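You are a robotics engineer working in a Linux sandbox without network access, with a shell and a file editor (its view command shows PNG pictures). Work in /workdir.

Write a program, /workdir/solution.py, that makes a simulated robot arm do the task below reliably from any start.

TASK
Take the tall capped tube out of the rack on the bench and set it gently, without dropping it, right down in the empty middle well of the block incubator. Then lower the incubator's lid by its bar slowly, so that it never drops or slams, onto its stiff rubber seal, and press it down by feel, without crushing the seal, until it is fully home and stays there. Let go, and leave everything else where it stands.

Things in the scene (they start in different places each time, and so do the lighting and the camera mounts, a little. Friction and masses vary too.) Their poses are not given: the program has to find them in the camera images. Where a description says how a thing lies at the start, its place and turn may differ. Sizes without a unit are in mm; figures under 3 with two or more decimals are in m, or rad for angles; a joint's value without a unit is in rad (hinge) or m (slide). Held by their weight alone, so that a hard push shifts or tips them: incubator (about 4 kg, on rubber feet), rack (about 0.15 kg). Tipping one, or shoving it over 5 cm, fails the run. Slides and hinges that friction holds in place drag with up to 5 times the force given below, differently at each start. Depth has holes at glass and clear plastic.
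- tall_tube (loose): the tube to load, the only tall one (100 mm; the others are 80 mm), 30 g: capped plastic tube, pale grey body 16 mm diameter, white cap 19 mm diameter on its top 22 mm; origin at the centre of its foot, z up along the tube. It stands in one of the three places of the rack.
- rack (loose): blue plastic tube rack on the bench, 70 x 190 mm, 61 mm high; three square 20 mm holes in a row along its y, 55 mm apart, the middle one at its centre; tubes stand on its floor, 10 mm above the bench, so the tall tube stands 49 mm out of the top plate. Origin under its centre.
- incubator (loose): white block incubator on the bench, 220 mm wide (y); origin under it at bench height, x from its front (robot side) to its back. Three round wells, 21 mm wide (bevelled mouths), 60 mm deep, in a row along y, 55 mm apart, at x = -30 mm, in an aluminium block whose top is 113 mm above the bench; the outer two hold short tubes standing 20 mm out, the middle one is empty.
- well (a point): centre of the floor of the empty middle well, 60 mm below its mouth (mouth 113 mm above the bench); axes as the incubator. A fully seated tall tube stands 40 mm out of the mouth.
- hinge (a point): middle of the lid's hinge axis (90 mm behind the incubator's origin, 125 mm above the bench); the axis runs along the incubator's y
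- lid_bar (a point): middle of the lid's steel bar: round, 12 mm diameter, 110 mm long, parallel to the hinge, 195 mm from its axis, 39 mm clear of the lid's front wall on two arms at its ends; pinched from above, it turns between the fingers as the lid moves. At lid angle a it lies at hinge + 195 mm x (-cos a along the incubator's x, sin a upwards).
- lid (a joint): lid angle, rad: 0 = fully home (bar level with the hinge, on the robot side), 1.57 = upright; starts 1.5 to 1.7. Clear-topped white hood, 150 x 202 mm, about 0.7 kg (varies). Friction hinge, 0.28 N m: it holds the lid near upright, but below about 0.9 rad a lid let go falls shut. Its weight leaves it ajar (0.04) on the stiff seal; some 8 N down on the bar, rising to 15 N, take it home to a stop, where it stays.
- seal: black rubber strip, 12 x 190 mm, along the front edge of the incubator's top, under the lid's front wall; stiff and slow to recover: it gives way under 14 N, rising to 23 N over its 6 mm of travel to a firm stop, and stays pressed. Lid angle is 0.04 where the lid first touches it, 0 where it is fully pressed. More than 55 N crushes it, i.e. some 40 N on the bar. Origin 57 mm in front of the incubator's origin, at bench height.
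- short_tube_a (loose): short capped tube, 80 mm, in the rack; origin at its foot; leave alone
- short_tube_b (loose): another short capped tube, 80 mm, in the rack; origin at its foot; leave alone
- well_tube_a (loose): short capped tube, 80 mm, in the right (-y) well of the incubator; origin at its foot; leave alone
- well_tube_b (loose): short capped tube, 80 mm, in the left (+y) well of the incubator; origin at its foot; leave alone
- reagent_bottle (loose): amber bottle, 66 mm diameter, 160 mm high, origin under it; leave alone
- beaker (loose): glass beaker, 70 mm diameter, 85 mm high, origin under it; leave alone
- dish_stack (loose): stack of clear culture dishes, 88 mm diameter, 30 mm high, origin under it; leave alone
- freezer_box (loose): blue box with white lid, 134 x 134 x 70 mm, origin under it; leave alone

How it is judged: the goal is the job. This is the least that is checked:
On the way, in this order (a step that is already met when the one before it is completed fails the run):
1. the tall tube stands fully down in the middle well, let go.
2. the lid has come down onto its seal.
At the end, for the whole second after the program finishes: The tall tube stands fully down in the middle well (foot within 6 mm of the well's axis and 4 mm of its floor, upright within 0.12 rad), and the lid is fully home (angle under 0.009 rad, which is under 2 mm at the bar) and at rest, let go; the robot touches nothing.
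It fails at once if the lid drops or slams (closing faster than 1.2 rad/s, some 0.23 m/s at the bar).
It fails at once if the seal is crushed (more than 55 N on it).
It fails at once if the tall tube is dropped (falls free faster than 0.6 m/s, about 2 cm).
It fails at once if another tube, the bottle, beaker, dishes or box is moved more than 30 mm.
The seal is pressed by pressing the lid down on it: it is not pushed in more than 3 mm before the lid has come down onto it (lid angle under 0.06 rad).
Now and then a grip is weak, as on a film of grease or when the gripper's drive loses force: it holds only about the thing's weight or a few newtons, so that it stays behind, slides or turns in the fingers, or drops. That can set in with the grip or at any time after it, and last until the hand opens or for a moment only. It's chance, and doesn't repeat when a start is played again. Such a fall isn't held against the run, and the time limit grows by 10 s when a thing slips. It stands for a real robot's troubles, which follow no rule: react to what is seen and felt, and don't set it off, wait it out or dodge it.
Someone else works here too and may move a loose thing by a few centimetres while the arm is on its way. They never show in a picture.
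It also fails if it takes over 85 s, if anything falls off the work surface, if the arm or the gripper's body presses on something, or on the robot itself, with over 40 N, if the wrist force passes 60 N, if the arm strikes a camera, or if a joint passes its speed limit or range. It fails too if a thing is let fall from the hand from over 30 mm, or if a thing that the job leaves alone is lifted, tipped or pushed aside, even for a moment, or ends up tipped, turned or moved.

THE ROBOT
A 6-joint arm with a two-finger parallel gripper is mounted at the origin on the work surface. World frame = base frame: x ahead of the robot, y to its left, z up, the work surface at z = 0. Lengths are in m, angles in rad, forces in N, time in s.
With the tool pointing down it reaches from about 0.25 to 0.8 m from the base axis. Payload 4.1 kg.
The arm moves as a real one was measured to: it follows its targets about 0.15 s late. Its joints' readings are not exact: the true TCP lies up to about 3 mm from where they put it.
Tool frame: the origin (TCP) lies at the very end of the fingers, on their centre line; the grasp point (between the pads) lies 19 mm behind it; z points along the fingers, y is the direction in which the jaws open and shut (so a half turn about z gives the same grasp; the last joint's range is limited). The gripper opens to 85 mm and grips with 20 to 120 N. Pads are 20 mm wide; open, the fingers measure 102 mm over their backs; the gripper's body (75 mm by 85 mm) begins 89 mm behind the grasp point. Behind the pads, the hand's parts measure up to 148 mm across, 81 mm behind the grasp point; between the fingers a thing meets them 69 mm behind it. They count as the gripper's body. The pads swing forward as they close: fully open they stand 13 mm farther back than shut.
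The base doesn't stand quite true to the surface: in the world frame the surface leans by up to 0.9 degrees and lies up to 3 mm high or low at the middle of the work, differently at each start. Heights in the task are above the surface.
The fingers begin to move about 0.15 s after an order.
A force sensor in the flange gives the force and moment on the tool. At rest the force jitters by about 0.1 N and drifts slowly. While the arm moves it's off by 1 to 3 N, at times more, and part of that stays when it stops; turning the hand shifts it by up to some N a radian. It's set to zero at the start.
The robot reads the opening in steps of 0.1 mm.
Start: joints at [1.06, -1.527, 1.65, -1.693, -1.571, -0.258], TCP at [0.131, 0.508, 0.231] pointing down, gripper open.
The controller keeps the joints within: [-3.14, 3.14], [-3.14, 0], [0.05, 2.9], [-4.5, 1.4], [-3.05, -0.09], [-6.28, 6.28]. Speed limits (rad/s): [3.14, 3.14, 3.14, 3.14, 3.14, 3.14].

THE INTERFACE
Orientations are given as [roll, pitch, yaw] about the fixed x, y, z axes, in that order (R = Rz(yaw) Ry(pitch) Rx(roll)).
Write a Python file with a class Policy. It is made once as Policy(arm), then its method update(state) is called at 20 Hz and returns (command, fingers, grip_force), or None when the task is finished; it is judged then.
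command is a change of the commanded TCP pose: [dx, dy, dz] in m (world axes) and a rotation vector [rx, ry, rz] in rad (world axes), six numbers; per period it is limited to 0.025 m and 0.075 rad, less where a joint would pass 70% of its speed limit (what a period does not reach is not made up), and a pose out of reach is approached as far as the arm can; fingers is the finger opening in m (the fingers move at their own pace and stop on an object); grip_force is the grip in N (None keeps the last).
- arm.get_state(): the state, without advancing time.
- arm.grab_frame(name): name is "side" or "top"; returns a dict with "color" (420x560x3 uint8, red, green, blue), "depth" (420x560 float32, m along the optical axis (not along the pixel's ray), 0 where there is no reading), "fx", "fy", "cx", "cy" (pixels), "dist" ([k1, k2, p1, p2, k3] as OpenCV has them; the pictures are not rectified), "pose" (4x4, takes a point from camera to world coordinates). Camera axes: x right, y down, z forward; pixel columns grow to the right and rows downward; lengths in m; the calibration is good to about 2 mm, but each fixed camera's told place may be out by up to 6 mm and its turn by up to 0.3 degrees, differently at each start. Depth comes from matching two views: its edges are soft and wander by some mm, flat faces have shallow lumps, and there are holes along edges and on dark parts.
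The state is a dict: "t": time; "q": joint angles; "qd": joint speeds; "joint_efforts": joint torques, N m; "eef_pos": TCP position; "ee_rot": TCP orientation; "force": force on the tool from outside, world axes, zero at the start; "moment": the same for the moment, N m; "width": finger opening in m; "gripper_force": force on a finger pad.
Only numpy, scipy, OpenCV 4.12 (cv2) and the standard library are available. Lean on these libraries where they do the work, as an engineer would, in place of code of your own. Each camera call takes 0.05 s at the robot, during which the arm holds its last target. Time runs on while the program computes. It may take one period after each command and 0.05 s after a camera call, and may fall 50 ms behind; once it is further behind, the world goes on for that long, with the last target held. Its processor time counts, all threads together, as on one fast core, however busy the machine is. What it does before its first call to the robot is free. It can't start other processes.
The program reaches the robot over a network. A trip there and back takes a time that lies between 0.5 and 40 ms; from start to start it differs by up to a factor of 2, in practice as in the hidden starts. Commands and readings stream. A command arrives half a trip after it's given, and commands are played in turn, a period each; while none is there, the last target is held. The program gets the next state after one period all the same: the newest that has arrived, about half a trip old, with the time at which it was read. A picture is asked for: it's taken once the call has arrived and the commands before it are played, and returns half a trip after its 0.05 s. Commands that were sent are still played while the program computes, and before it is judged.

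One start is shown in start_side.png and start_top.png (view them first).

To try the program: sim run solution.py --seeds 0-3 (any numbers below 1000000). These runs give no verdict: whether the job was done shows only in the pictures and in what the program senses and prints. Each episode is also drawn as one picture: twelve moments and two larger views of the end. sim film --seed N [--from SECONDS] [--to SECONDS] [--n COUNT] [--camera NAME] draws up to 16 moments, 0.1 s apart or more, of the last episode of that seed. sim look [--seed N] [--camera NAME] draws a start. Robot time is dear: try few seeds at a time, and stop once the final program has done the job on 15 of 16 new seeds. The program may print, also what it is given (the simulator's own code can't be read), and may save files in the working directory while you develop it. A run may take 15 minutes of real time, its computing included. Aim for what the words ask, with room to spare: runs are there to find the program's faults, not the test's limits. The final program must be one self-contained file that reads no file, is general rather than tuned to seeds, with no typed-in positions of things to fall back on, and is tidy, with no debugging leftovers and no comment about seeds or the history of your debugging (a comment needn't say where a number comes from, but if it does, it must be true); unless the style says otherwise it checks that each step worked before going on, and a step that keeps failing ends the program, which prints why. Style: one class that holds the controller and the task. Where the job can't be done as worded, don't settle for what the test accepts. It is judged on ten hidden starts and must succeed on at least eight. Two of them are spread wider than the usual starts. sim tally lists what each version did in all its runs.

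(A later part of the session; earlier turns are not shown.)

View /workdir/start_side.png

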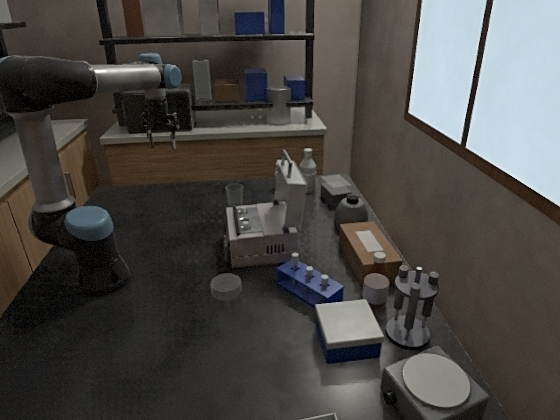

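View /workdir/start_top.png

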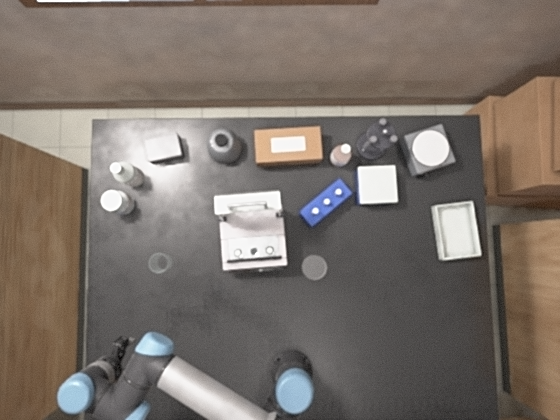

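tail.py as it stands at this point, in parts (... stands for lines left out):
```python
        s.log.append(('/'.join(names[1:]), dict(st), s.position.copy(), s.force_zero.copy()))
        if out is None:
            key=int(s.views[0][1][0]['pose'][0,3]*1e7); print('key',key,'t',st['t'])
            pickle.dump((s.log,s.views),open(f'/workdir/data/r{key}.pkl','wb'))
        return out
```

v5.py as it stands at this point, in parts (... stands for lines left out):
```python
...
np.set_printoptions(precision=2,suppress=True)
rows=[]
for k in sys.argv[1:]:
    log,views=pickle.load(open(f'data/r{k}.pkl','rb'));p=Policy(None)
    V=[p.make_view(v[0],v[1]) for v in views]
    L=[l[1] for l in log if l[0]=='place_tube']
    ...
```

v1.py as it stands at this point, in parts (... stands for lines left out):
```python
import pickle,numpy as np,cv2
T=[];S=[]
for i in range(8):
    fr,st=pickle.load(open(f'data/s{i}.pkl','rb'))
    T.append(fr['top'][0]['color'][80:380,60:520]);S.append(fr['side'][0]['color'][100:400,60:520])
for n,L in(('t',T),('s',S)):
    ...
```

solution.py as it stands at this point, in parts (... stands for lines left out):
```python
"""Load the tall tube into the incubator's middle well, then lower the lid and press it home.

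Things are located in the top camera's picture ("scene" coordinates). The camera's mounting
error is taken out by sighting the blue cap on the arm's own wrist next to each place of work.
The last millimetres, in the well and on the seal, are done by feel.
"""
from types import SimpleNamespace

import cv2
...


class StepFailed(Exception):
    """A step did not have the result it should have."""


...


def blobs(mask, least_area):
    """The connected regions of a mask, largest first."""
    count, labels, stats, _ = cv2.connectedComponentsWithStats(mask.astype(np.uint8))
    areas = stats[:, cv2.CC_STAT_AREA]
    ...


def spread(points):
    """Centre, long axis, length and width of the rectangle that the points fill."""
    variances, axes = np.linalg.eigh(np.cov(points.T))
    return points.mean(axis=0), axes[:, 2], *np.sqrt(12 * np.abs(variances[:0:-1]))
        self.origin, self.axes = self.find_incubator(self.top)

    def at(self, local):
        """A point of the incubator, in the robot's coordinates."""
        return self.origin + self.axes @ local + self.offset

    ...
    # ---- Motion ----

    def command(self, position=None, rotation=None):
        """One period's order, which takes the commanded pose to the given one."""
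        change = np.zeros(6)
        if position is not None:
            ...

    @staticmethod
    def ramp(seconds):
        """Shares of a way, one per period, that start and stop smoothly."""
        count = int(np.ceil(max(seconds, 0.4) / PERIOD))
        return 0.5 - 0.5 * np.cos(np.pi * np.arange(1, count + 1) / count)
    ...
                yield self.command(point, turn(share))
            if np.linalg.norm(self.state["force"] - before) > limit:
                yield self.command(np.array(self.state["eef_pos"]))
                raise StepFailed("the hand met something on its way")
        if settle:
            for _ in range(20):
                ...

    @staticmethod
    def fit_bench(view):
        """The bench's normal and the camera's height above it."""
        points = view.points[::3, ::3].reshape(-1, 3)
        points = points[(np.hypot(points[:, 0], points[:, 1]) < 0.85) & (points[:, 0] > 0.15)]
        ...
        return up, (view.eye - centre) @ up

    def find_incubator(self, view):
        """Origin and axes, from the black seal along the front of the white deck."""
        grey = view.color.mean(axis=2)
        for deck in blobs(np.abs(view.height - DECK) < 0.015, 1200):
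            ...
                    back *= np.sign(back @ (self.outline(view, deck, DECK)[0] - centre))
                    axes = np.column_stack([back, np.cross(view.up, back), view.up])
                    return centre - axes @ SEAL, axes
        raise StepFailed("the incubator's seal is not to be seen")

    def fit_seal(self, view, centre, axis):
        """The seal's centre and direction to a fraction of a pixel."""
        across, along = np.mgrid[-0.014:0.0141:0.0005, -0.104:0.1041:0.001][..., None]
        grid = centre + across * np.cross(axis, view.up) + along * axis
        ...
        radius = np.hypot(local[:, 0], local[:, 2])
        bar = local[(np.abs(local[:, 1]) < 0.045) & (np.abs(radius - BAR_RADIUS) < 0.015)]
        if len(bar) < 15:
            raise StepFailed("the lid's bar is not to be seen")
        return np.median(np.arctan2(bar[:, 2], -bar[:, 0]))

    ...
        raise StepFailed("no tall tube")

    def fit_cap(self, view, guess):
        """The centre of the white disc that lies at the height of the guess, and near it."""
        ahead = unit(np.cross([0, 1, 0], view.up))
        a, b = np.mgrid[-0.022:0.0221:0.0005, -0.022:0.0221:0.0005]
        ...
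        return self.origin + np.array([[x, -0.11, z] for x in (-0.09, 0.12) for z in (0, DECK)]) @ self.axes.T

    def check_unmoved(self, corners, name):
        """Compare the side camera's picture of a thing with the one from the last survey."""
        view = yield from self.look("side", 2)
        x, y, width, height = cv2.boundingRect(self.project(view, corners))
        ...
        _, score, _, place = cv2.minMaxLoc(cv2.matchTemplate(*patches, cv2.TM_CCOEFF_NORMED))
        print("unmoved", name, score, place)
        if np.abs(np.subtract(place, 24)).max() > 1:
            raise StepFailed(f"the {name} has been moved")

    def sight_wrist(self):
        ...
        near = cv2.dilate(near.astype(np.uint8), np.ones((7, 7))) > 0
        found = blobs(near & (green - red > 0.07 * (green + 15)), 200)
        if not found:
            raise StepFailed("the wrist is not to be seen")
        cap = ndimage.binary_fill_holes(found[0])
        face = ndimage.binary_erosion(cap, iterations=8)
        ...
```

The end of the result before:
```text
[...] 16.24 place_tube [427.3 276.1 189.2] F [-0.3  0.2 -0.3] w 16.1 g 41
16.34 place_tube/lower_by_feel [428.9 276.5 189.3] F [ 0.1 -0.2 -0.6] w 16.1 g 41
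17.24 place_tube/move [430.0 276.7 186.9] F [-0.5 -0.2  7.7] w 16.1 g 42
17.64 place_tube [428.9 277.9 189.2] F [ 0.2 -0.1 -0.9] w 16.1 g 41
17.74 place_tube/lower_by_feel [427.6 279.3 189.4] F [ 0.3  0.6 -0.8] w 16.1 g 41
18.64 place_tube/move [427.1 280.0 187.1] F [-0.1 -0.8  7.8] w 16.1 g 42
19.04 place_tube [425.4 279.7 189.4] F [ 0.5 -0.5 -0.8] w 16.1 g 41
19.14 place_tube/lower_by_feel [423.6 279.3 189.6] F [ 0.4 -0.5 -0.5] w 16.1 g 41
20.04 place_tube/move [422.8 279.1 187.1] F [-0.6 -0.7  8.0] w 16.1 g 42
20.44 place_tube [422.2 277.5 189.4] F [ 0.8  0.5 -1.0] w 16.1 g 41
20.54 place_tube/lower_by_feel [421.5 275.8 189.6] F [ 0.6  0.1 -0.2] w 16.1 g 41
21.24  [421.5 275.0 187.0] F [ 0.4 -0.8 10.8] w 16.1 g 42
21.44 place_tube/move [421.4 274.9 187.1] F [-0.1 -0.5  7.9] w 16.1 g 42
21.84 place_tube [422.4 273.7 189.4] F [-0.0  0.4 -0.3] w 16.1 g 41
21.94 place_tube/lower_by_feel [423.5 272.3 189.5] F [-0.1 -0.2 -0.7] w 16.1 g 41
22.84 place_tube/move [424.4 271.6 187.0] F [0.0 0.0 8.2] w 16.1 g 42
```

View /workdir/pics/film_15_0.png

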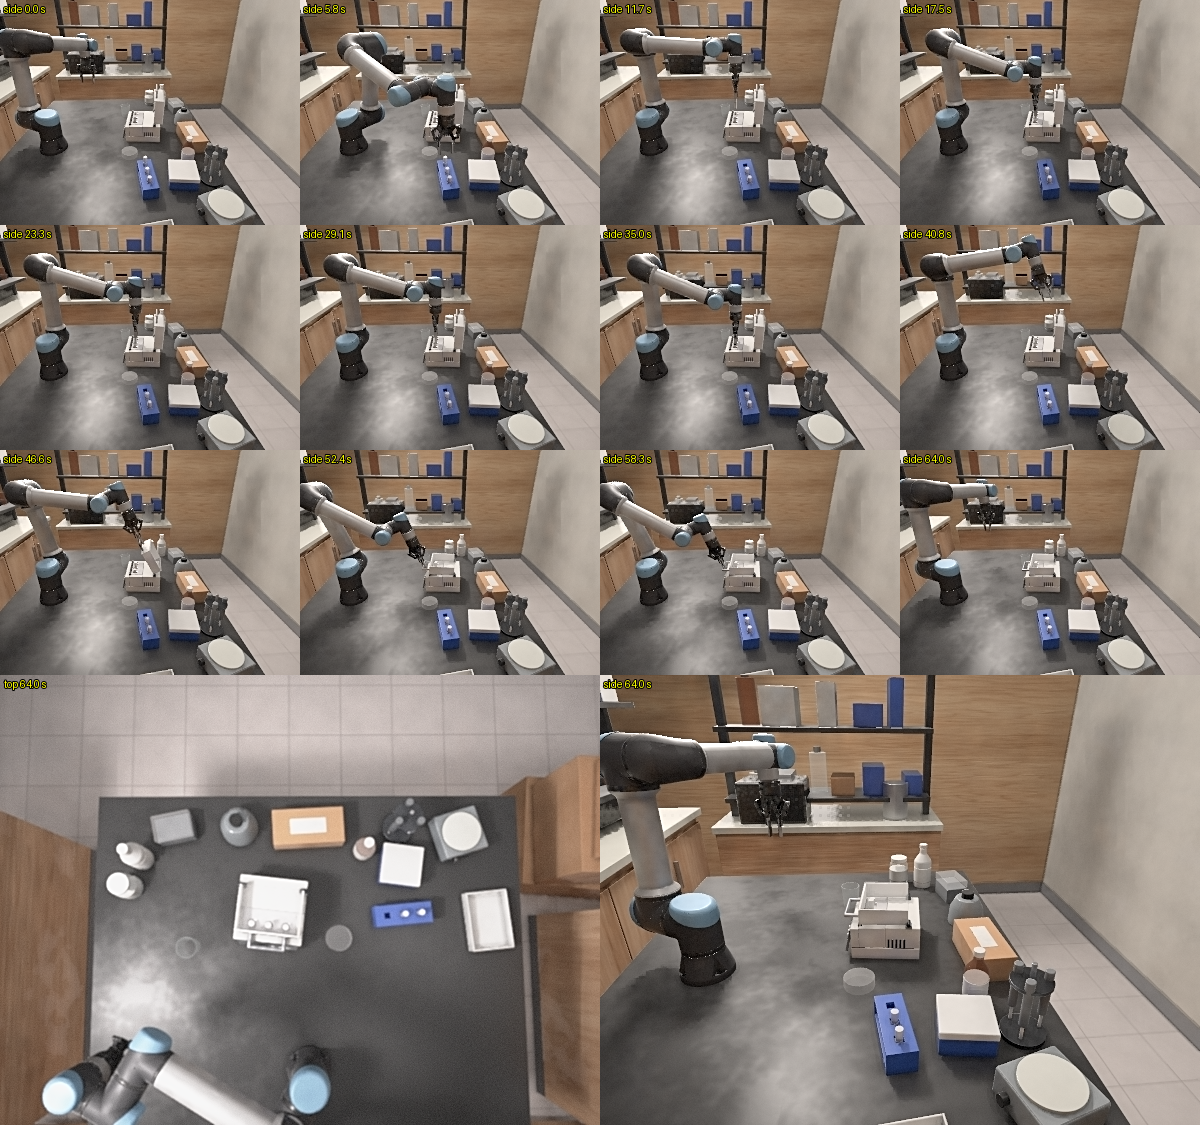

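```bash
cd /workdir; cp solution.py v1_solution.txt; cat > solution.py <<'E'
"""Load the tall tube into the incubator's middle well, then lower the lid and press it home.

Things are located with the top camera ("scene" coordinates). Its mounting error is taken out
by sighting the blue cap on the arm's own wrist at each place of work. The side camera, which
the arm does not hide, tells whether a thing has been moved since. The last millimetres, in
the well and on the seal, are done by feel. Units: m, rad, N, s.
"""
from types import SimpleNamespace

import cv2
import numpy as np
from scipy import ndimage
from scipy.optimize import least_squares
from scipy.spatial.transform import Rotation, Slerp

PERIOD = 0.05
UP = np.array([0.0, 0.0, 1.0])
TRIES = 5

# Heights of the TCP for travel: in front of the open lid, the same with a leaning hand, over it.
LOW_LEVEL, LEANING_LEVEL, HIGH_LEVEL = 0.25, 0.31, 0.38
CREEP, BRISK = 0.007, 0.03  # speeds where contact is expected, and where it is not

WRIST_TOP = 0.364  # from the TCP back to the top of the wrist's blue cap
PAD_GIVE = 7e-5  # the opening reads this much less per newton of grip
OPENING = 0.044
GRIP, PRESS_GRIP, FIRM_GRIP = 40.0, 60.0, 90.0

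TUBE_LENGTH = 0.100
CAP_RADIUS = 0.0095
TUBE_BITE = 0.029  # fingertips below the top of a standing tube
RACK_SIZE = np.array([0.070, 0.190, 0.061])
RACK_FLOOR = 0.010

# In the incubator's frame.
DECK = 0.113
MOUTH = np.array([-0.030, 0.0, DECK])
LEDGE = np.array([0.000, 0.0, DECK])  # flat part of the block, behind the well
SEAL = np.array([-0.057, 0.0, 0.118])
HINGE = np.array([0.090, 0.0, 0.125])
WELL_DEPTH = 0.060
SEAL_LENGTH = 0.190
BAR_RADIUS = 0.195
BAR_DIAMETER = 0.012
BAR_BITE = 0.015  # fingertips beyond the bar's axis
BAR_LEAN = 0.38  # the hand leans towards the robot to clear the closed hood
AJAR = 0.04
PRESS_LIMIT = 31.0

# Places to try around the well's estimated position.
SEARCH = [radius * np.array([np.cos(turn), np.sin(turn), 0.0])
          for radius, count in ((0.0, 1), (0.0045, 6), (0.009, 10))
          for turn in np.arange(count) * 2 * np.pi / count]


class StepFailed(Exception):
    """A step did not have the result it should have."""


def unit(vector):
    return vector / np.linalg.norm(vector)


def reject(vector, axis):
    """The part of a vector (or of each of an array's) at right angles to a unit axis."""
    return vector - np.multiply.outer(vector @ axis, axis)


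def deadband(vector, band):
    size = np.linalg.norm(vector)
    return vector * (1 - band / size) if size > band else np.zeros(3)


def hand_rotation(jaws, pointing):
    jaws = unit(reject(jaws, pointing))
    return Rotation.from_matrix(np.column_stack([np.cross(jaws, pointing), jaws, pointing]))


def ramp(seconds):
    """Shares of a way, one per period, that start and stop smoothly."""
    count = int(np.ceil(max(seconds, 0.3) / PERIOD))
    return 0.5 - 0.5 * np.cos(np.pi * np.arange(1, count + 1) / count)


def blobs(mask, least_area):
    """The connected regions of a mask, largest first."""
    _, labels, stats, _ = cv2.connectedComponentsWithStats(mask.astype(np.uint8))
    areas = stats[:, cv2.CC_STAT_AREA]
    return [labels == i for i in np.argsort(-areas) if i and areas[i] >= least_area]


def spread(points):
    """Centre, long axis, length and width of the rectangle that the points fill."""
    variances, axes = np.linalg.eigh(np.cov(points.T))
    return points.mean(axis=0), axes[:, 2], *np.sqrt(12 * np.abs(variances[:0:-1]))


class Policy:
    """The task is written as generators that yield one command per period."""

    def __init__(self, arm):
        self.arm = arm
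        self.state = arm.get_state()
        self.position = self.home = np.array(self.state["eef_pos"])
        self.rotation = self.home_rotation = Rotation.from_euler("xyz", self.state["ee_rot"])
        self.opening, self.grip = OPENING, GRIP
        self.force_zero = np.zeros(3)
        self.gripping = False
        self.held = None  # the tube's foot and axis in the tool frame, while it is in the hand
        self.first_views = {}
        self.top = self.side = None  # the views of the last survey
        self.origin = self.axes = None  # of the incubator, in scene coordinates
        self.sightings = []
        self.correction = np.zeros(6)  # shift and turn of the top camera
        self.steps = self.run()

    def update(self, state):
        self.state = state
        if self.gripping and state["gripper_force"] < 0.6 * GRIP:
            self.grip = FIRM_GRIP
        return next(self.steps, None)

    # ---- The task ----

    def run(self):
        try:
            yield from self.persist("loading the tube", self.load_tube)
            yield from self.persist("closing the lid", self.close_lid)
            print("Done: the tube is in the well and the lid is home.")
        except StepFailed as failure:
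            print(f"Giving up: {failure}.")

    def persist(self, name, step):
        for _ in range(TRIES):
            try:
                return (yield from step())
            except StepFailed as failure:
                print(f"{self.state['t']:.1f} s, {name}: {failure}.")
            yield from self.withdraw()
        raise StepFailed(f"{name} failed {TRIES} times")

    def survey(self):
        """Look the bench over from the home pose."""
        lost = self.origin is None or (yield from self.has_moved(self.incubator_wall()))
        top = yield from self.look("top", 4)
        if lost:
            self.origin, self.axes = self.find_incubator(top)
        self.top, self.side = top, (yield from self.look("side", 2))

    def withdraw(self, level=HIGH_LEVEL):
        """Back out and go home, keeping hold of nothing but the tube."""
        if self.held and self.grasped_size() > CAP_RADIUS:
            clear = self.position + 0.04 * UP
        else:
            yield from self.release()
            clear = self.position - 0.04 * self.rotation.apply(UP)
        yield from self.move([clear, np.r_[clear[:2], max(clear[2], LOW_LEVEL - 0.03)]], speed=0.15)
        yield from self.travel(self.home, self.home_rotation, level)

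    # ---- The tube ----

    def load_tube(self):
        yield from self.survey()
        if self.tube_is_seated(self.top):
            return
        if not self.held:
            yield from self.pick_tube()
        yield from self.place_tube()
        yield from self.withdraw(LOW_LEVEL)
        if not self.tube_is_seated((yield from self.look("top", 3))):
            raise StepFailed("the tube does not stand in the well")

    def pick_tube(self):
        up = self.top.up
        racked = self.find_racked_tube(self.top)
        if racked:
            cap, across, corners = racked
            yield from self.travel(cap + 0.025 * up, self.nearest_grasp(across, -up), LOW_LEVEL)
            yield from self.sight_wrist()
            yield from self.check_unmoved(corners, "rack")
            yield from self.reach_around(self.to_robot(cap))
            yield from self.check_unmoved(corners, "rack")
            yield from self.take_tube(self.to_robot(cap), up)
            return
        cap, axis = self.find_stray_tube(self.top)
        if axis @ up > 0.99:
            yield from self.travel(cap + 0.025 * up, self.nearest_grasp(self.axes[:, 1], -up), LOW_LEVEL)
            yield from self.sight_wrist()
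            yield from self.reach_around(self.to_robot(cap))
            yield from self.take_tube(self.to_robot(cap), up)
            return
        if self.plan_fallen_grasp(cap, axis) is None:
            yield from self.lay_in_the_open(cap, axis)
            cap, axis = self.find_stray_tube(self.top)
        yield from self.pick_fallen_tube(cap, axis, self.plan_fallen_grasp(cap, axis))

    def reach_around(self, cap):
        """Bring the open fingers down around a standing tube's cap."""
        up = self.top.up
        yield from self.move([cap + 0.012 * up, cap - TUBE_BITE * up], speed=0.04, limit=5)
        yield from self.settle()

    def take_tube(self, cap, axis):
        """Close on the tube whose top and axis are given, and lift it clear."""
        yield from self.pinch(2 * CAP_RADIUS, "tube")
        to_tool = self.rotation.inv()
        self.held = SimpleNamespace(foot=to_tool.apply(cap - TUBE_LENGTH * axis - self.position),
                                    axis=to_tool.apply(axis), size=self.grasped_size())
        yield from self.move([self.position + 0.07 * self.top.up], speed=0.07, limit=15)
        self.check_held()

    def check_held(self):
        if self.grasped_size() < CAP_RADIUS:
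            raise StepFailed("the tube slipped out of the fingers")

    def plan_fallen_grasp(self, cap, axis, leans=(0.78, 0.6, 0.45), inset=0.017):
        """A free TCP pose on a fallen tube, leaning over its cap so that it can be stood up."""
        up = self.top.up
        point, heading = cap - inset * axis, unit(reject(axis, up))
        for lean in leans:
            pointing = -np.cos(lean) * up - np.sin(lean) * heading
            rotation = self.nearest_grasp(np.cross(heading, up), pointing)
            wrist_radius = np.linalg.norm((point - 0.31 * pointing)[:2])
            if 0.28 < wrist_radius < 0.8 and self.hand_fits(self.top, point, rotation):
                return point, rotation
        return None

    def pick_fallen_tube(self, cap, axis, grasp):
        if grasp is None:
            raise StepFailed("the tube lies where the hand cannot get at it")
        up = self.top.up
        point = self.to_robot(grasp[0])
        yield from self.travel(point + 0.06 * up, grasp[1], LEANING_LEVEL)
        yield from self.move([point + 0.01 * up], speed=0.05, limit=6)
        yield from self.settle()
        if (yield from self.lower(point - 0.008 * up, CREEP)):
            yield from self.move([self.position + 0.003 * up], speed=0.02)
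        yield from self.take_tube(self.to_robot(cap), axis)

    def lay_in_the_open(self, cap, axis):
        """Carry a fallen tube out of a tight place to where a leaning hand can take it."""
        up = self.top.up
        spot = self.find_free_spot(self.top, cap) + CAP_RADIUS * up
        for yaw in (0.0, 0.8, -0.8, 1.6, -1.6, 2.4, -2.4):
            heading = Rotation.from_rotvec(yaw * up).apply(unit(reject(axis, up)))
            if self.plan_fallen_grasp(spot + heading * TUBE_LENGTH / 2, heading, leans=(0.78,)):
                break
        grasps = (self.plan_fallen_grasp(cap, axis, (0.0, 0.3, -0.3), inset) for inset in (0.05, 0.08, 0.011))
        yield from self.pick_fallen_tube(cap, axis, next(filter(None, grasps), None))
        turn = Rotation.align_vectors([heading, up], [axis, up], weights=[np.inf, 1])[0]
        rotation = turn * self.rotation
        rest = self.to_robot(spot) - rotation.apply(self.held.foot + self.held.axis * TUBE_LENGTH / 2)
        yield from self.travel(rest + 0.03 * up, rotation, LOW_LEVEL)
        if not (yield from self.lower(rest + 0.008 * up, BRISK)):
            yield from self.lower(rest - 0.01 * up, CREEP)
        yield from self.withdraw(LOW_LEVEL)
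        yield from self.survey()

    def place_tube(self):
        """Carry the tube upright over the well and lower it to the floor."""
        back, left, up = self.axes.T
        for _ in range(2):
            leaning = self.held.axis[2] > -0.99
            rotation = self.nearest([
                Rotation.align_vectors([up, sign * (back if leaning else left)], [self.held.axis, [0, 1, 0]])[0]
                for sign in ((-1, 1) if leaning else (-1,))])
            hover = self.at(MOUTH) + 0.032 * up - rotation.apply(self.held.foot)
            yield from self.travel(hover, rotation, LEANING_LEVEL if leaning else LOW_LEVEL, speed=0.22)
            if not leaning:
                yield from self.sight_wrist()
            yield from self.check_unmoved(self.incubator_wall(), "incubator")
            if (yield from self.insert_tube()):
                return
            print(f"{self.state['t']:.1f} s: the tube does not go in as it is held; taking it afresh.")
            yield from self.regrip_tube()
        raise StepFailed("the tube does not go into the well")

    def insert_tube(self):
        """Feel for the mouth, then for the floor. False if the tube is badly held."""
        up = self.top.up
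        entry = self.at(MOUTH) - self.rotation.apply(self.held.foot)
        seat = entry - WELL_DEPTH * up
        # A cap that has slid partly off the pads feels thinner; its foot then touches early.
        margin = 0.009 if self.grasped_size() > self.held.size - 0.00025 else 0.028
        yield from self.lower(entry + margin * up, BRISK)
        for count, spot in enumerate(SEARCH):
            if count:
                lifted = self.position + 0.002 * up
                yield self.command(lifted)
                if count == 1:
                    yield from self.check_unmoved(self.incubator_wall(), "incubator")
                yield from self.move([lifted + reject(entry + self.axes @ spot - lifted, up)], speed=0.02)
            if not (yield from self.lower(entry - 0.009 * up, CREEP)):
                break
            if (self.position - entry) @ up < -0.006:
                return False
        else:
            return False
        if (yield from self.lower(seat + margin * up, BRISK, resistance=2.5)):
            return (self.position - seat) @ up < 0.03 and not self.has_ridden_up()
        yield from self.lower(seat - 0.008 * up, CREEP)
        return not self.has_ridden_up()

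    def has_ridden_up(self):
        """Whether the pads have come off the cap onto the thinner body."""
        return self.grasped_size() < self.held.size - 0.0024

    def regrip_tube(self):
        """Stand the tube on the block, let go and take it again from straight above."""
        _, left, up = self.axes.T
        stand = self.at(LEDGE) - self.rotation.apply(self.held.foot)
        rise = max((self.position - stand) @ up, 0) + 0.006
        over = stand + rise * up
        yield from self.move([over + reject(self.position - over, up)], speed=0.05)
        yield from self.move([over], speed=0.05, limit=6)
        yield from self.settle()
        self.held.size = self.grasped_size()
        yield from self.lower(self.at(LEDGE) + 0.02 * up, CREEP)
        yield from self.release()
        cap = self.at(LEDGE) + TUBE_LENGTH * up
        yield from self.move([cap + 0.025 * up], speed=0.08)
        yield from self.move([cap + 0.02 * up], self.nearest_grasp(left, -up))
        yield from self.settle()
        yield from self.reach_around(cap)
        yield from self.take_tube(cap, up)

    # ---- The lid ----

    def close_lid(self):
        yield from self.survey()
        back, _, up = self.axes.T
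        angle = self.find_lid_angle(self.top)
        pointing = np.sin(BAR_LEAN) * back - np.cos(BAR_LEAN) * up
        yield from self.travel(self.bar(angle) - 0.035 * pointing, self.nearest_grasp(back, pointing), HIGH_LEVEL)
        yield from self.check_unmoved(self.incubator_wall(), "incubator")
        yield from self.take_bar(angle)
        yield from self.lower_lid(angle)
        for _ in range(3):
            home = yield from self.press_lid()
            yield from self.release()
            if home:
                break
            print(f"{self.state['t']:.1f} s: the lid's stop was not felt; taking the bar afresh.")
            yield from self.take_bar(AJAR)
        else:
            raise StepFailed("the lid does not come home")
        yield from self.move([self.position - 0.08 * pointing], speed=0.08)
        if not self.lid_is_down((yield from self.look("side", 2))):
            raise StepFailed("the lid did not stay down")

    def bar(self, angle):
        return self.at(HINGE + BAR_RADIUS * np.array([-np.cos(angle), 0, np.sin(angle)]))

    def hand_on_bar(self, angle):
        return self.bar(angle) + BAR_BITE * self.rotation.apply(UP)

    def take_bar(self, angle):
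        yield from self.move([self.hand_on_bar(angle)], speed=0.04, limit=6)
        yield from self.settle()
        yield from self.check_unmoved(self.incubator_wall(), "incubator")
        yield from self.pinch(BAR_DIAMETER, "lid's bar")

    def lower_lid(self, start):
        """Follow the bar's arc to just above the seal, giving way to forces across the arc."""
        back, _, up = self.axes.T
        end = min(start, AJAR + 0.015)
        give = np.zeros(3)
        for angle in start + (end - start) * ramp((start - end) / 0.25):
            tangent = np.sin(angle) * back + np.cos(angle) * up
            give += 0.0005 * deadband(reject(self.force(), tangent), 2.5) * PERIOD
            yield self.command(self.hand_on_bar(angle) + give)
            if self.grasped_size() < BAR_DIAMETER / 2:
                raise StepFailed("the bar slipped out of the fingers")
            if angle < 0.2 and self.force() @ up > 13:
                return
            if np.linalg.norm(self.force()) > 28:
                raise StepFailed("the lid does not follow its arc")

    def press_lid(self):
        """Press until the seal's slow rise in force turns into the steep one of its stop."""
        up = self.top.up
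        self.grip = max(self.grip, PRESS_GRIP)
        on_seal = np.clip(self.force() @ up, -2, 6) + 11
        heights, pushes = [], []
        for _ in range(round(15 / PERIOD)):
            push = self.force() @ up
            height = (self.state["eef_pos"] - self.hand_on_bar(0)) @ up
            earlier = [p for h, p in zip(heights, pushes) if h > height + 0.0015]
            at_stop = bool(earlier) and earlier[-1] > on_seal and push > max(pushes[:-4], default=push) + 2.2
            if at_stop or push > PRESS_LIMIT:
                yield from self.wait(0.3)
                yield from self.move([self.position + 0.001 * up])
                return at_stop or height < 0.004
            if height < -0.0055:
                break
            heights.append(height)
            pushes.append(push)
            down = np.interp(push, [on_seal - 7, on_seal, 22, 26], [0.005, 0.0025, 0.0018, 0.001])
            sideways = 0.0004 * deadband(reject(self.force(), up), 3)
            yield self.command(self.position + (sideways - down * up) * PERIOD)
        return False

    # ---- Arm and gripper ----

    def command(self, position=None, rotation=None):
        """One period's order, which takes the commanded pose to the given one."""
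        change = np.zeros(6)
        if position is not None:
            change[:3], self.position = position - self.position, np.array(position)
        if rotation is not None:
            change[3:], self.rotation = (rotation * self.rotation.inv()).as_rotvec(), rotation
        return change, self.opening, self.grip

    def wait(self, seconds):
        for _ in range(round(seconds / PERIOD)):
            yield self.command()

    def force(self):
        return self.state["force"] - self.force_zero

    def grasped_size(self):
        """The thickness of what is between the pads; zero if they have met."""
        width = self.state["width"]
        return width + PAD_GIVE * self.state["gripper_force"] if width > 0.002 else 0.0

    def nearest(self, rotations):
        return min(rotations, key=lambda rotation: (rotation * self.rotation.inv()).magnitude())

    def nearest_grasp(self, jaws, pointing):
        return self.nearest([hand_rotation(jaws, pointing), hand_rotation(-jaws, pointing)])

    def move(self, points, rotation=None, speed=0.27, limit=25):
        """Glide along the points, rounding the corners; stop if the force changes by over limit."""
        points = np.array([self.position, *points])
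        lengths = np.r_[0, np.cumsum(np.linalg.norm(np.diff(points, axis=0), axis=1))]
        rotation = self.rotation if rotation is None else rotation
        turn = Slerp([0, 1], Rotation.concatenate([self.rotation, rotation]))
        shares = ramp(max(lengths[-1] / speed, (rotation * self.rotation.inv()).magnitude() / 0.7))
        rounding = 3 if len(points) > 2 else 0
        shares = np.pad(shares, rounding, constant_values=(0, 1))
        path = np.column_stack([np.interp(shares * lengths[-1], lengths, line) for line in points.T])
        path = ndimage.uniform_filter1d(path, 2 * rounding + 1, axis=0, mode="nearest")
        before = np.array(self.state["force"])
        for point, share in zip(path, shares):
            yield self.command(point, turn(share))
            if np.linalg.norm(self.state["force"] - before) > limit:
                yield self.command(self.position + np.clip(self.state["eef_pos"] - self.position, -0.014, 0.014))
                raise StepFailed("the hand met something on its way")

    def travel(self, target, rotation, level, speed=0.27):
        """Go up to a level, across, and down to the target, passing in front of the open lid."""
        way = [self.position, target]
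        start, end = (np.array(way) - self.origin) @ self.axes
        if level < HIGH_LEVEL:
            for side in sorted((-0.2, 0.2), reverse=bool(start[1] > end[1])):
                if (start[1] - side) * (end[1] - side) < 0:
                    way.insert(-1, self.at([MOUTH[0], side, level]))
        yield from self.move([*(np.r_[point[:2], level] for point in way), target], rotation, speed)
        yield from self.settle()

    def settle(self):
        """Come to rest in free space, make up for any motion cut short, and zero the force."""
        target, rotation = self.position, self.rotation
        for _ in range(3):
            for _ in range(16):
                yield self.command()
                actual = Rotation.from_euler("xyz", self.state["ee_rot"])
                if (np.linalg.norm(self.state["eef_pos"] - target) < 0.0003
                        and (actual * rotation.inv()).magnitude() < 0.001):
                    self.force_zero = np.array(self.state["force"])
                    return
            self.position, self.rotation = np.array(self.state["eef_pos"]), actual
            yield from self.move([target], rotation, speed=0.1, limit=8)
        raise StepFailed("the arm does not reach its target")

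    def lower(self, target, speed, resistance=1.4):
        """Go down to the target's height, giving way sideways. True if something is in the way."""
        up = self.top.up
        resisted = 0.0
        while (self.position - target) @ up > 0 or resisted:
            push, across = self.force() @ up, deadband(reject(self.force(), up), 0.8)
            guided = np.linalg.norm(across) > 0.5
            resisted = resisted + PERIOD * (0.25 if guided else 1) if push > resistance else 0.0
            if self.held:
                self.check_held()
            if resisted > 0.28 or push > 14 or (self.held and self.has_ridden_up()):
                yield self.command(self.state["eef_pos"])
                return True
            down = np.interp(push - resistance, [-0.2, 0.6, 4, 10], [speed, 0.003, 0, -0.004])
            yield self.command(self.position + (0.002 * across - down * up) * PERIOD)
        return False

    def set_fingers(self, opening):
        self.opening = opening
        yield from self.wait(0.3)
        for _ in range(12):
            before = self.state["width"]
            yield from self.wait(0.15)
            if abs(self.state["width"] - before) < 0.0003:
                break

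    def pinch(self, size, name):
        self.grip = GRIP
        yield from self.set_fingers(0.0)
        if abs(self.grasped_size() - size) > 0.005:
            raise StepFailed(f"the fingers did not close on the {name}")
        self.gripping = True

    def release(self):
        self.gripping, self.held = False, None
        if self.opening < OPENING:
            yield from self.set_fingers(OPENING)

    # ---- Cameras ----

    def look(self, name, count):
        view = self.make_view(name, [self.arm.grab_frame(name) for _ in range(count)])
        yield self.command()
        return view

    def make_view(self, name, frames):
        """The mean of some frames, with each pixel's ray, point and height above the bench."""
        camera = frames[0]
        view = SimpleNamespace(
            matrix=np.array([[camera["fx"], 0, camera["cx"]], [0, camera["fy"], camera["cy"]], [0, 0, 1]]),
            dist=np.array(camera["dist"], float), rot=camera["pose"][:3, :3], eye=camera["pose"][:3, 3],
            color=np.mean([frame["color"] for frame in frames], axis=0, dtype=np.float32))
        first = self.first_views.setdefault(name, view)
        depths = np.array([frame["depth"] for frame in frames])
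        readings = (depths > 0).sum(axis=0)
        depth = depths.sum(axis=0) / np.where(readings, readings, np.nan)
        view.rays = self.rays_through(view, np.dstack(np.indices(depth.shape)[::-1])) if view is first else first.rays
        view.points = view.eye + view.rays * depth[..., None]
        view.up, view.altitude = self.fit_bench(view) if view is first else (first.up, first.altitude)
        view.height = (view.points - view.eye) @ view.up + view.altitude
        return view

    @staticmethod
    def rays_through(view, pixels):
        flat = cv2.undistortPoints(pixels.reshape(-1, 1, 2).astype(float), view.matrix, view.dist)
        return cv2.convertPointsToHomogeneous(flat).reshape(*pixels.shape[:-1], 3) @ view.rot.T

    @staticmethod
    def project(view, points):
        local = ((points - view.eye) @ view.rot).reshape(-1, 3)
        pixels = cv2.projectPoints(local, np.zeros(3), np.zeros(3), view.matrix, view.dist)[0]
        return pixels.reshape(*points.shape[:-1], 2).astype(np.float32)

    @staticmethod
    def cast(view, mask, height):
        """The points where the rays of a region of the picture reach a height above the bench."""
        rays = view.rays[mask]
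        return view.eye + rays * ((height - view.altitude) / (rays @ view.up))[:, None]

    def brightness(self, view, grid):
        return cv2.remap(view.color, self.project(view, grid), None, cv2.INTER_CUBIC).mean(axis=2)

    @staticmethod
    def fit_bench(view):
        """The bench's normal and the camera's height above it."""
        points = view.points[::3, ::3].reshape(-1, 3)
        points = points[(np.hypot(points[:, 0], points[:, 1]) < 0.85) & (points[:, 0] > 0.15)]
        centre, up = np.zeros(3), UP
        for band in (0.03, 0.01, 0.005):
            near = points[np.abs((points - centre) @ up) < band]
            centre = near.mean(axis=0)
            up = np.linalg.eigh(np.cov(near.T))[1][:, 0]
        up = up * np.sign(up[2])
        return up, (view.eye - centre) @ up

    def has_moved(self, corners):
        """Compare the side camera's picture of a thing with the one from the last survey."""
        view = yield from self.look("side", 2)
        x, y, width, height = cv2.boundingRect(self.project(view, corners))
        centre = (x + width / 2, y + height / 2)
        reach = 36
        patches = []
        for picture, margin in ((view.color, 8 + reach), (self.side.color, 8)):
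            patch = np.log(cv2.getRectSubPix(picture, (width + 2 * margin, height + 2 * margin), centre) + 15)
            patches.append(patch - cv2.GaussianBlur(patch, None, 3))
        scores = cv2.matchTemplate(*patches, cv2.TM_CCOEFF_NORMED)
        in_place = scores[reach, reach]
        return in_place < max(0.85 * scores.max(), 0.15)

    def check_unmoved(self, corners, name):
        if (yield from self.has_moved(corners)):
            raise StepFailed(f"the {name} has been moved")

    # ---- Hand-eye calibration ----

    def error_model(self, point):
        """The matrix that takes a small shift and turn of the top camera to a point's shift."""
        return np.hstack([np.eye(3), np.cross(point - self.top.eye, np.eye(3))])

    def to_robot(self, point):
        return point + self.error_model(point) @ self.correction

    def at(self, local):
        """A point of the incubator, in the robot's coordinates."""
        return self.to_robot(self.origin + self.axes @ local)

    def sight_wrist(self):
        """Refit the camera's correction, trusting most the sighting at the present place."""
        self.sightings.append(self.find_wrist((yield from self.look("top", 3))))
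        tilt = np.hstack([np.zeros((3, 3)), np.cross(self.top.up, np.eye(3))])
        terms = [(np.eye(6), np.zeros(6), [0.003] * 3 + [0.0025] * 3),
                 (tilt, self.side.up - self.top.up, [0.0025] * 3)]
        for age, (seen, actual) in enumerate(reversed(self.sightings)):
            terms.append((self.error_model(seen), actual - seen, [0.002] * 3 if age else [0.0005, 0.0005, 0.0012]))
        model, observed, sigma = (np.concatenate(part) for part in zip(*terms))
        self.correction = np.linalg.lstsq(model / sigma[:, None], observed / sigma, rcond=None)[0]

    def find_wrist(self, view):
        """The top of the wrist's blue cap: where the camera sees it, and where the joints put it."""
        axis = -self.rotation.apply(UP)
        actual = self.state["eef_pos"] + WRIST_TOP * axis
        red, green, _ = cv2.split(view.color)
        near = ndimage.binary_dilation(np.linalg.norm(view.points - actual, axis=2) < 0.06, iterations=3)
        found = blobs(near & (green - red > 0.05 * (green + 15)), 100)
        if not found:
            raise StepFailed("the wrist is not to be seen")
        face = near & (np.linalg.norm(view.points - actual, axis=2) < 0.025)
        seen = actual + np.median((view.points[face] - actual) @ axis) * axis
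        # The cap's outline is the hull of its upper rim and of its slanting lower rim.
        base = self.state["q"][0]
        outward = unit(np.cross([-np.sin(base), np.cos(base), 0], axis))
        turn = np.linspace(0, 2 * np.pi, 48, endpoint=False)[:, None]
        ring = np.cos(turn) * outward + np.sin(turn) * np.cross(axis, outward)
        rims = np.vstack([0.035 * ring - 0.005 * axis, 0.039 * ring - (0.033 + 0.017 * np.cos(turn)) * axis])
        hull = cv2.convexHull(self.project(view, seen + rims))[:, 0]
        centre = np.array(cv2.minEnclosingCircle(hull)[0])
        guess = cv2.minEnclosingCircle(cv2.findNonZero(found[0].astype(np.uint8)))[0] - centre
        shift = self.fit_outline(green - red, hull, guess)
        expected, observed = self.rays_through(view, np.array([centre, centre + shift]))
        seen += (observed / (observed @ axis) - expected / (expected @ axis)) * ((seen - view.eye) @ axis)
        return seen, actual

    @staticmethod
    def fit_outline(tint, hull, shift):
        """The pixel shift that lays an outline where the tint falls to half its inner value."""
        tangents = np.roll(hull, -1, axis=0) - np.roll(hull, 1, axis=0)
        normals = tangents[:, ::-1] * [1, -1] / np.linalg.norm(tangents, axis=1)[:, None]
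        steps = np.arange(-2.0, 3.0, 0.1)
        for _ in range(4):
            grid = (hull + shift)[:, None] + steps[:, None] * normals[:, None]
            profiles = cv2.remap(tint, grid.astype(np.float32), None, cv2.INTER_LINEAR)
            edges = steps[0] + 0.1 * (profiles > profiles[:, :1] / 2).sum(axis=1)
            fit = least_squares(lambda x: normals @ x[:2] + x[2] - edges, np.zeros(3), loss="cauchy", f_scale=0.4)
            shift = shift + fit.x[:2]
        return shift

    # ---- Finding things ----

    def find_incubator(self, view):
        """Origin and axes, from the black seal along the front of the white deck."""
        grey = view.color.mean(axis=2)
        for deck in blobs(np.abs(view.height - DECK) < 0.015, 1200):
            deck = ndimage.binary_erosion(ndimage.binary_fill_holes(deck), iterations=2)
            for strip in blobs(deck & (grey < 0.55 * np.median(grey[deck])), 60):
                centre, axis, length, width = spread(self.cast(view, strip, SEAL[2]))
                if abs(length - SEAL_LENGTH) < 0.025 and width < 0.025:
                    centre, axis = self.fit_seal(view, centre, axis)
                    back = np.cross(axis, view.up)
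                    back *= np.sign(back @ (self.cast(view, deck, DECK).mean(axis=0) - centre))
                    axes = np.column_stack([back, np.cross(view.up, back), view.up])
                    return centre - axes @ SEAL, axes
        raise StepFailed("the incubator's seal is not to be seen")

    def fit_seal(self, view, centre, axis):
        """The seal's centre and direction to a fraction of a pixel."""
        across, along = np.mgrid[-0.014:0.0141:0.0005, -0.104:0.1041:0.001][..., None]
        grid = centre + across * np.cross(axis, view.up) + along * axis
        grey = self.brightness(view, grid)
        dark, light = np.percentile(grey, [10, 65])
        return spread(grid[blobs(grey < 0.6 * dark + 0.4 * light, 1)[0]])[:2]

    def incubator_wall(self):
        """Corners of the incubator's right wall, which faces the side camera."""
        return self.origin + np.array([[x, -0.11, z] for x in (-0.09, 0.12) for z in (0, 0.09)]) @ self.axes.T

    def incubator_points(self, view):
        """The points seen above the deck's height, in the incubator's frame."""
        return (view.points[view.height > DECK] - self.origin) @ self.axes

    def tube_is_seated(self, view):
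        local = self.incubator_points(view) - MOUTH
        heights = np.sort(local[np.hypot(local[:, 0], local[:, 1]) < 0.012, 2])[-6:]
        return len(heights) == 6 and -0.012 < heights.mean() - (TUBE_LENGTH - WELL_DEPTH) < 0.006

    def lid_is_down(self, view):
        x, y, z = self.incubator_points(view).T
        return np.count_nonzero((x > -0.05) & (x < 0.15) & (np.abs(y) < 0.11) & (z > 0.205) & (z < 0.3)) < 30

    def find_lid_angle(self, view):
        if self.lid_is_down(view):
            return AJAR
        x, y, z = (self.incubator_points(view) - HINGE).T
        bar = (np.abs(y) < 0.045) & (np.abs(np.hypot(x, z) - BAR_RADIUS) < 0.015) & (x < 0.08)
        if np.count_nonzero(bar) < 10:
            raise StepFailed("the lid's bar is not to be seen")
        return np.median(np.arctan2(z[bar], -x[bar]))

    def find_racked_tube(self, view):
        """The tall tube's top, the direction across the rack and the rack's corners, or None."""
        red, green, blue = cv2.split(view.color)
        plate = (blue - green - np.abs(green - red) > 0.07 * (blue + 15)) & ~(view.height < RACK_SIZE[2] - 0.015)
        plate = ndimage.binary_opening(ndimage.binary_fill_holes(plate), np.ones((7, 7)))
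        for rack in blobs(plate, 500):
            hull = cv2.convexHull(cv2.findNonZero(rack.astype(np.uint8)))
            rack = cv2.fillConvexPoly(np.zeros(rack.shape, np.uint8), hull, 1) > 0
            centre, row, length, width = spread(self.cast(view, rack, RACK_SIZE[2]))
            if np.abs([width, length] - RACK_SIZE[:2]).max() > 0.03:
                continue
            highest = np.argsort(np.nan_to_num(view.height[rack]))[-6:]
            shortfall = RACK_FLOOR + TUBE_LENGTH - view.height[rack][highest].mean()
            if abs(shortfall) < 0.015:
                cap = self.fit_cap(view, view.points[rack][highest].mean(axis=0) + shortfall * view.up)
                axes = np.array([np.cross(row, view.up), row, view.up])
                corners = np.array([[x, y, z] for x in (-0.5, 0.5) for y in (-0.5, 0.5) for z in (-1, 0)])
                return cap, axes[0], centre + corners * RACK_SIZE @ axes
        return None

    def fit_cap(self, view, guess):
        """The centre of the white disc that lies at the height of the guess, and near it."""
        ahead = unit(np.cross([0, 1, 0], view.up))
        a, b = np.mgrid[-0.022:0.0221:0.0005, -0.022:0.0221:0.0005]
        grid = guess + a[..., None] * ahead + b[..., None] * np.cross(view.up, ahead)
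        disc = (np.hypot(a, b) < CAP_RADIUS).astype(np.float32)
        score = cv2.filter2D(self.brightness(view, grid) ** 2, -1, disc, borderType=cv2.BORDER_CONSTANT)
        return grid[np.unravel_index(score.argmax(), score.shape)]

    def find_stray_tube(self, view):
        """Top and axis of a tube that stands or lies where there was none at the start."""
        ground = np.nan_to_num(self.first_views["top"].height)
        away_from_hand = np.linalg.norm(view.points - self.home, axis=2) > 0.12
        for blob in blobs((view.height - ground > 0.007) & (view.height < 0.23) & away_from_hand, 30):
            heights = view.height[blob]
            rise = np.sort(heights)[-6:].mean() - np.median(ground[blob])
            centre, axis, length, width = spread(self.cast(view, blob, np.median(heights)))
            if length < 0.055 and width > 0.015 and abs(rise - TUBE_LENGTH) < 0.015:
                top = self.cast(view, blob, np.median(ground[blob]) + TUBE_LENGTH).mean(axis=0)
                return self.fit_cap(view, top), view.up
            if 0.06 < length < 0.125 and 0.01 < width < 0.035 and rise < 0.08:
                return self.fit_fallen_tube(view, view.points[blob], centre, axis)
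        raise StepFailed("the tall tube is not to be seen")

    def fit_fallen_tube(self, view, points, centre, heading):
        """Top and axis from the ridge along the tube; the cap is the wider, whiter end."""
        slices = np.array_split(points[np.argsort(points @ heading)], 10)[1:-1]
        ridge = np.array([part[np.argmax(part @ view.up)] for part in slices]) - centre
        slope, crest = np.polyfit(ridge @ heading, ridge @ view.up, 1)
        axis = unit(heading + slope * view.up) if abs(slope) > 0.12 else heading
        centre = centre + (crest - 0.007) * view.up
        along, across = np.mgrid[0.03:0.044:0.002, -0.01:0.0101:0.001][..., None]
        ends = [self.brightness(view, centre + sign * along * axis + across * np.cross(heading, view.up)).mean()
                for sign in (1, -1)]
        axis = axis if ends[0] > ends[1] else -axis
        return centre + axis * TUBE_LENGTH / 2, axis

    @staticmethod
    def find_free_spot(view, near):
        """The nearest patch of bare bench within easy reach."""
        bare = cv2.medianBlur((np.abs(view.height) < 0.009).astype(np.uint8), 3)
        room = cv2.distanceTransform(bare, cv2.DIST_L2, 3) * view.altitude / view.matrix[0, 0]
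        spots = Policy.cast(view, room > 0.1, 0.0)
        spots = spots[(np.abs(np.hypot(spots[:, 0], spots[:, 1]) - 0.47) < 0.1) & (spots[:, 0] > 0.1)]
        if not len(spots):
            raise StepFailed("there is no room on the bench to take the tube afresh")
        return spots[np.argmin(np.linalg.norm(spots - near, axis=1))]

    def hand_fits(self, view, point, rotation):
        """Whether the open hand has room at a pose; holes in the depth count as low glassware."""
        glass = ndimage.binary_opening(np.isnan(view.height), iterations=2)
        things = np.vstack([view.points[view.height > 0.01], self.cast(view, glass, 0.03)]) - point
        x, y, z = rotation.inv().apply(things[things @ view.up > 0.016]).T
        half_x = np.interp(-z, [0.04, 0.085, 0.095], [0.015, 0.024, 0.046])
        half_y = np.interp(-z, [0.035, 0.055, 0.1, 0.14], [0.034, 0.055, 0.072, 0.048])
        between_fingers = (np.abs(y) < 0.015) & (z > -0.06)
        return np.count_nonzero((z < 0) & (np.abs(x) < half_x) & (np.abs(y) < half_y) & ~between_fingers) < 4
E
cat > tail.py <<'E'

import pickle, os, traceback
np.set_printoptions(precision=4, suppress=True, linewidth=170)
Base = Policy
_mt=cv2.matchTemplate
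SC=[]
def mt(*a):
    r=_mt(*a); SC.append('%.2f/%.2f'%(r[36,36],r.max())); return r
cv2.matchTemplate=mt
class Policy(Base):
    def __init__(s, arm):
        super().__init__(arm); s.log=[]; s.views=[]; SC.clear()
    def make_view(s, name, frames):
        s.views.append((name, frames, dict(s.state), s.correction.copy(), s.origin, s.axes))
        return super().make_view(name, frames)
    def lower(s,t,speed,**k):
        r=yield from super().lower(t,speed,**k)
        if r: print(' %.1f touch'%s.state['t'],np.round((s.position-t)@s.axes*1e3,1),np.round(s.force(),1))
        return r
    def press_lid(s):
        r=yield from super().press_lid()
        print(' press',r,np.round((s.state['eef_pos']-s.hand_on_bar(0))@s.axes*1e3,1),'peak %.1f'%max((l[1]['force']-l[3])[2] for l in s.log[-30:])); return r
    def hack(s,out,names): return out
    def update(s, st):
        try: out = super().update(st)
        except Exception: print(traceback.format_exc()); out=None
        g=s.steps; names=[]
        while g is not None and hasattr(g,'gi_code'): names.append(g.gi_code.co_name); g=g.gi_yieldfrom
        s.log.append(('/'.join(names[1:]), dict(st), s.position.copy(), s.force_zero.copy()))
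        if s.grip==FIRM_GRIP and getattr(s,'lg',0)!=FIRM_GRIP: print(' %.1f weak'%st['t'],names[-2:])
        s.lg=s.grip
        if out is None:
            key=int(s.views[0][1][0]['pose'][0,3]*1e7); print('key',key,*SC)
            pickle.dump((s.log,s.views),open(f'/workdir/data/r{key}.pkl','wb')); return None
        return s.hack(out,names)
E
cat > off.py <<'E'
from solution import *
import pickle
np.set_printoptions(precision=2,suppress=True)
class A:
    def get_state(s): return st0
def drive(g):
    try:
        while 1: next(g)
    except StopIteration as e: return e.value
for k,true in((4575122,[0.4858,0.1288,0.1628]),(4584899,[0.4288,0.2715,0.1721]),(4470258,[0.5371,0.1451,0.1689])):
    log,views=pickle.load(open(f'data/r{k}.pkl','rb'));st0=log[0][1];p=Policy(A())
    V=[p.make_view(v[0],v[1]) for v in views];p.top,p.side=V[:2];p.origin,p.axes=p.find_incubator(V[0])
    for i in(2,5):
        p.state=views[i][2];p.rotation=Rotation.from_euler('xyz',p.state['ee_rot']);it=iter(views[i][1]);p.arm.grab_frame=lambda n:next(it)
        drive(p.sight_wrist());print(k,(true-p.at(MOUTH))@p.axes*1e3,p.correction*1e3)
    print(p.find_racked_tube(V[0])[0],p.find_racked_tube(V[7]),[p.tube_is_seated(V[i]) for i in(0,7)],[p.lid_is_down(V[i]) for i in(0,1,-2,-1)])
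    for v in V[-2:]:
        x,y,z=p.incubator_points(v).T;print(np.sort(z[(x>-.05)&(x<.15)&(abs(y)<.11)])[-30]*1e3)
for i in range(8):
    fr,st0=pickle.load(open(f'data/s{i}.pkl','rb'));p=Policy(A());v=p.make_view('top',fr['top'][:4]);p.origin,p.axes=p.find_incubator(v);print(p.origin,p.find_racked_tube(v)[0],p.find_lid_angle(v))
E
python3 off.py
```

```text
4575122 [-1.03  0.15 45.17] [ 0.36 -1.35 -0.33  1.05  1.7   0.03]
4575122 [ 1.37  0.64 45.84] [-1.44 -1.35 -0.96  0.88  2.06  1.21]
[ 0.52 -0.26  0.11] None [False, np.True_] [np.False_, np.False_, np.True_, np.True_]
123.28717091791813
166.30841986858837
4584899 [ 2.2  -1.59 55.12] [ 4.47 -4.77 -1.16 -3.39 -1.16  1.  ]
4584899 [ 2.54 -3.33 55.44] [ 3.98 -3.41 -1.5  -3.22 -0.9   0.32]
[ 0.39 -0.21  0.11] None [False, np.True_] [np.False_, np.False_, np.True_, np.True_]
140.15031511754037
113.08699199213436
4470258 [-1.43 -0.68 55.52] [-4.11 -0.44  0.69  0.93  0.4  -1.12]
4470258 [-0.39 -0.55 56.6 ] [-4.91 -0.26 -0.36  0.68  0.46  0.41]
[ 0.55 -0.32  0.1 ] None [False, np.True_] [np.False_, np.False_, np.True_, np.True_]
121.40758938787975
170.0952822873486
[0.52 0.13 0.  ] [ 0.52 -0.26  0.11] 1.6232061274366356
[0.45 0.29 0.01] [ 0.39 -0.21  0.11] 1.6019204605719455
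[ 0.57  0.14 -0.  ] [ 0.55 -0.32  0.1 ] 1.5193382606987573
[ 0.49  0.16 -0.  ] [ 0.44 -0.38  0.1 ] 1.6535467456315083
[ 0.48  0.2  -0.  ] [ 0.44 -0.27  0.11] 1.6025848238047236
[0.54 0.27 0.  ] [ 0.53 -0.33  0.1 ] 1.5147260366035766
[0.53 0.1  0.  ] [ 0.45 -0.39  0.11] 1.58886156680294
[0.51 0.1  0.  ] [ 0.49 -0.35  0.11] 1.610665831318163
```

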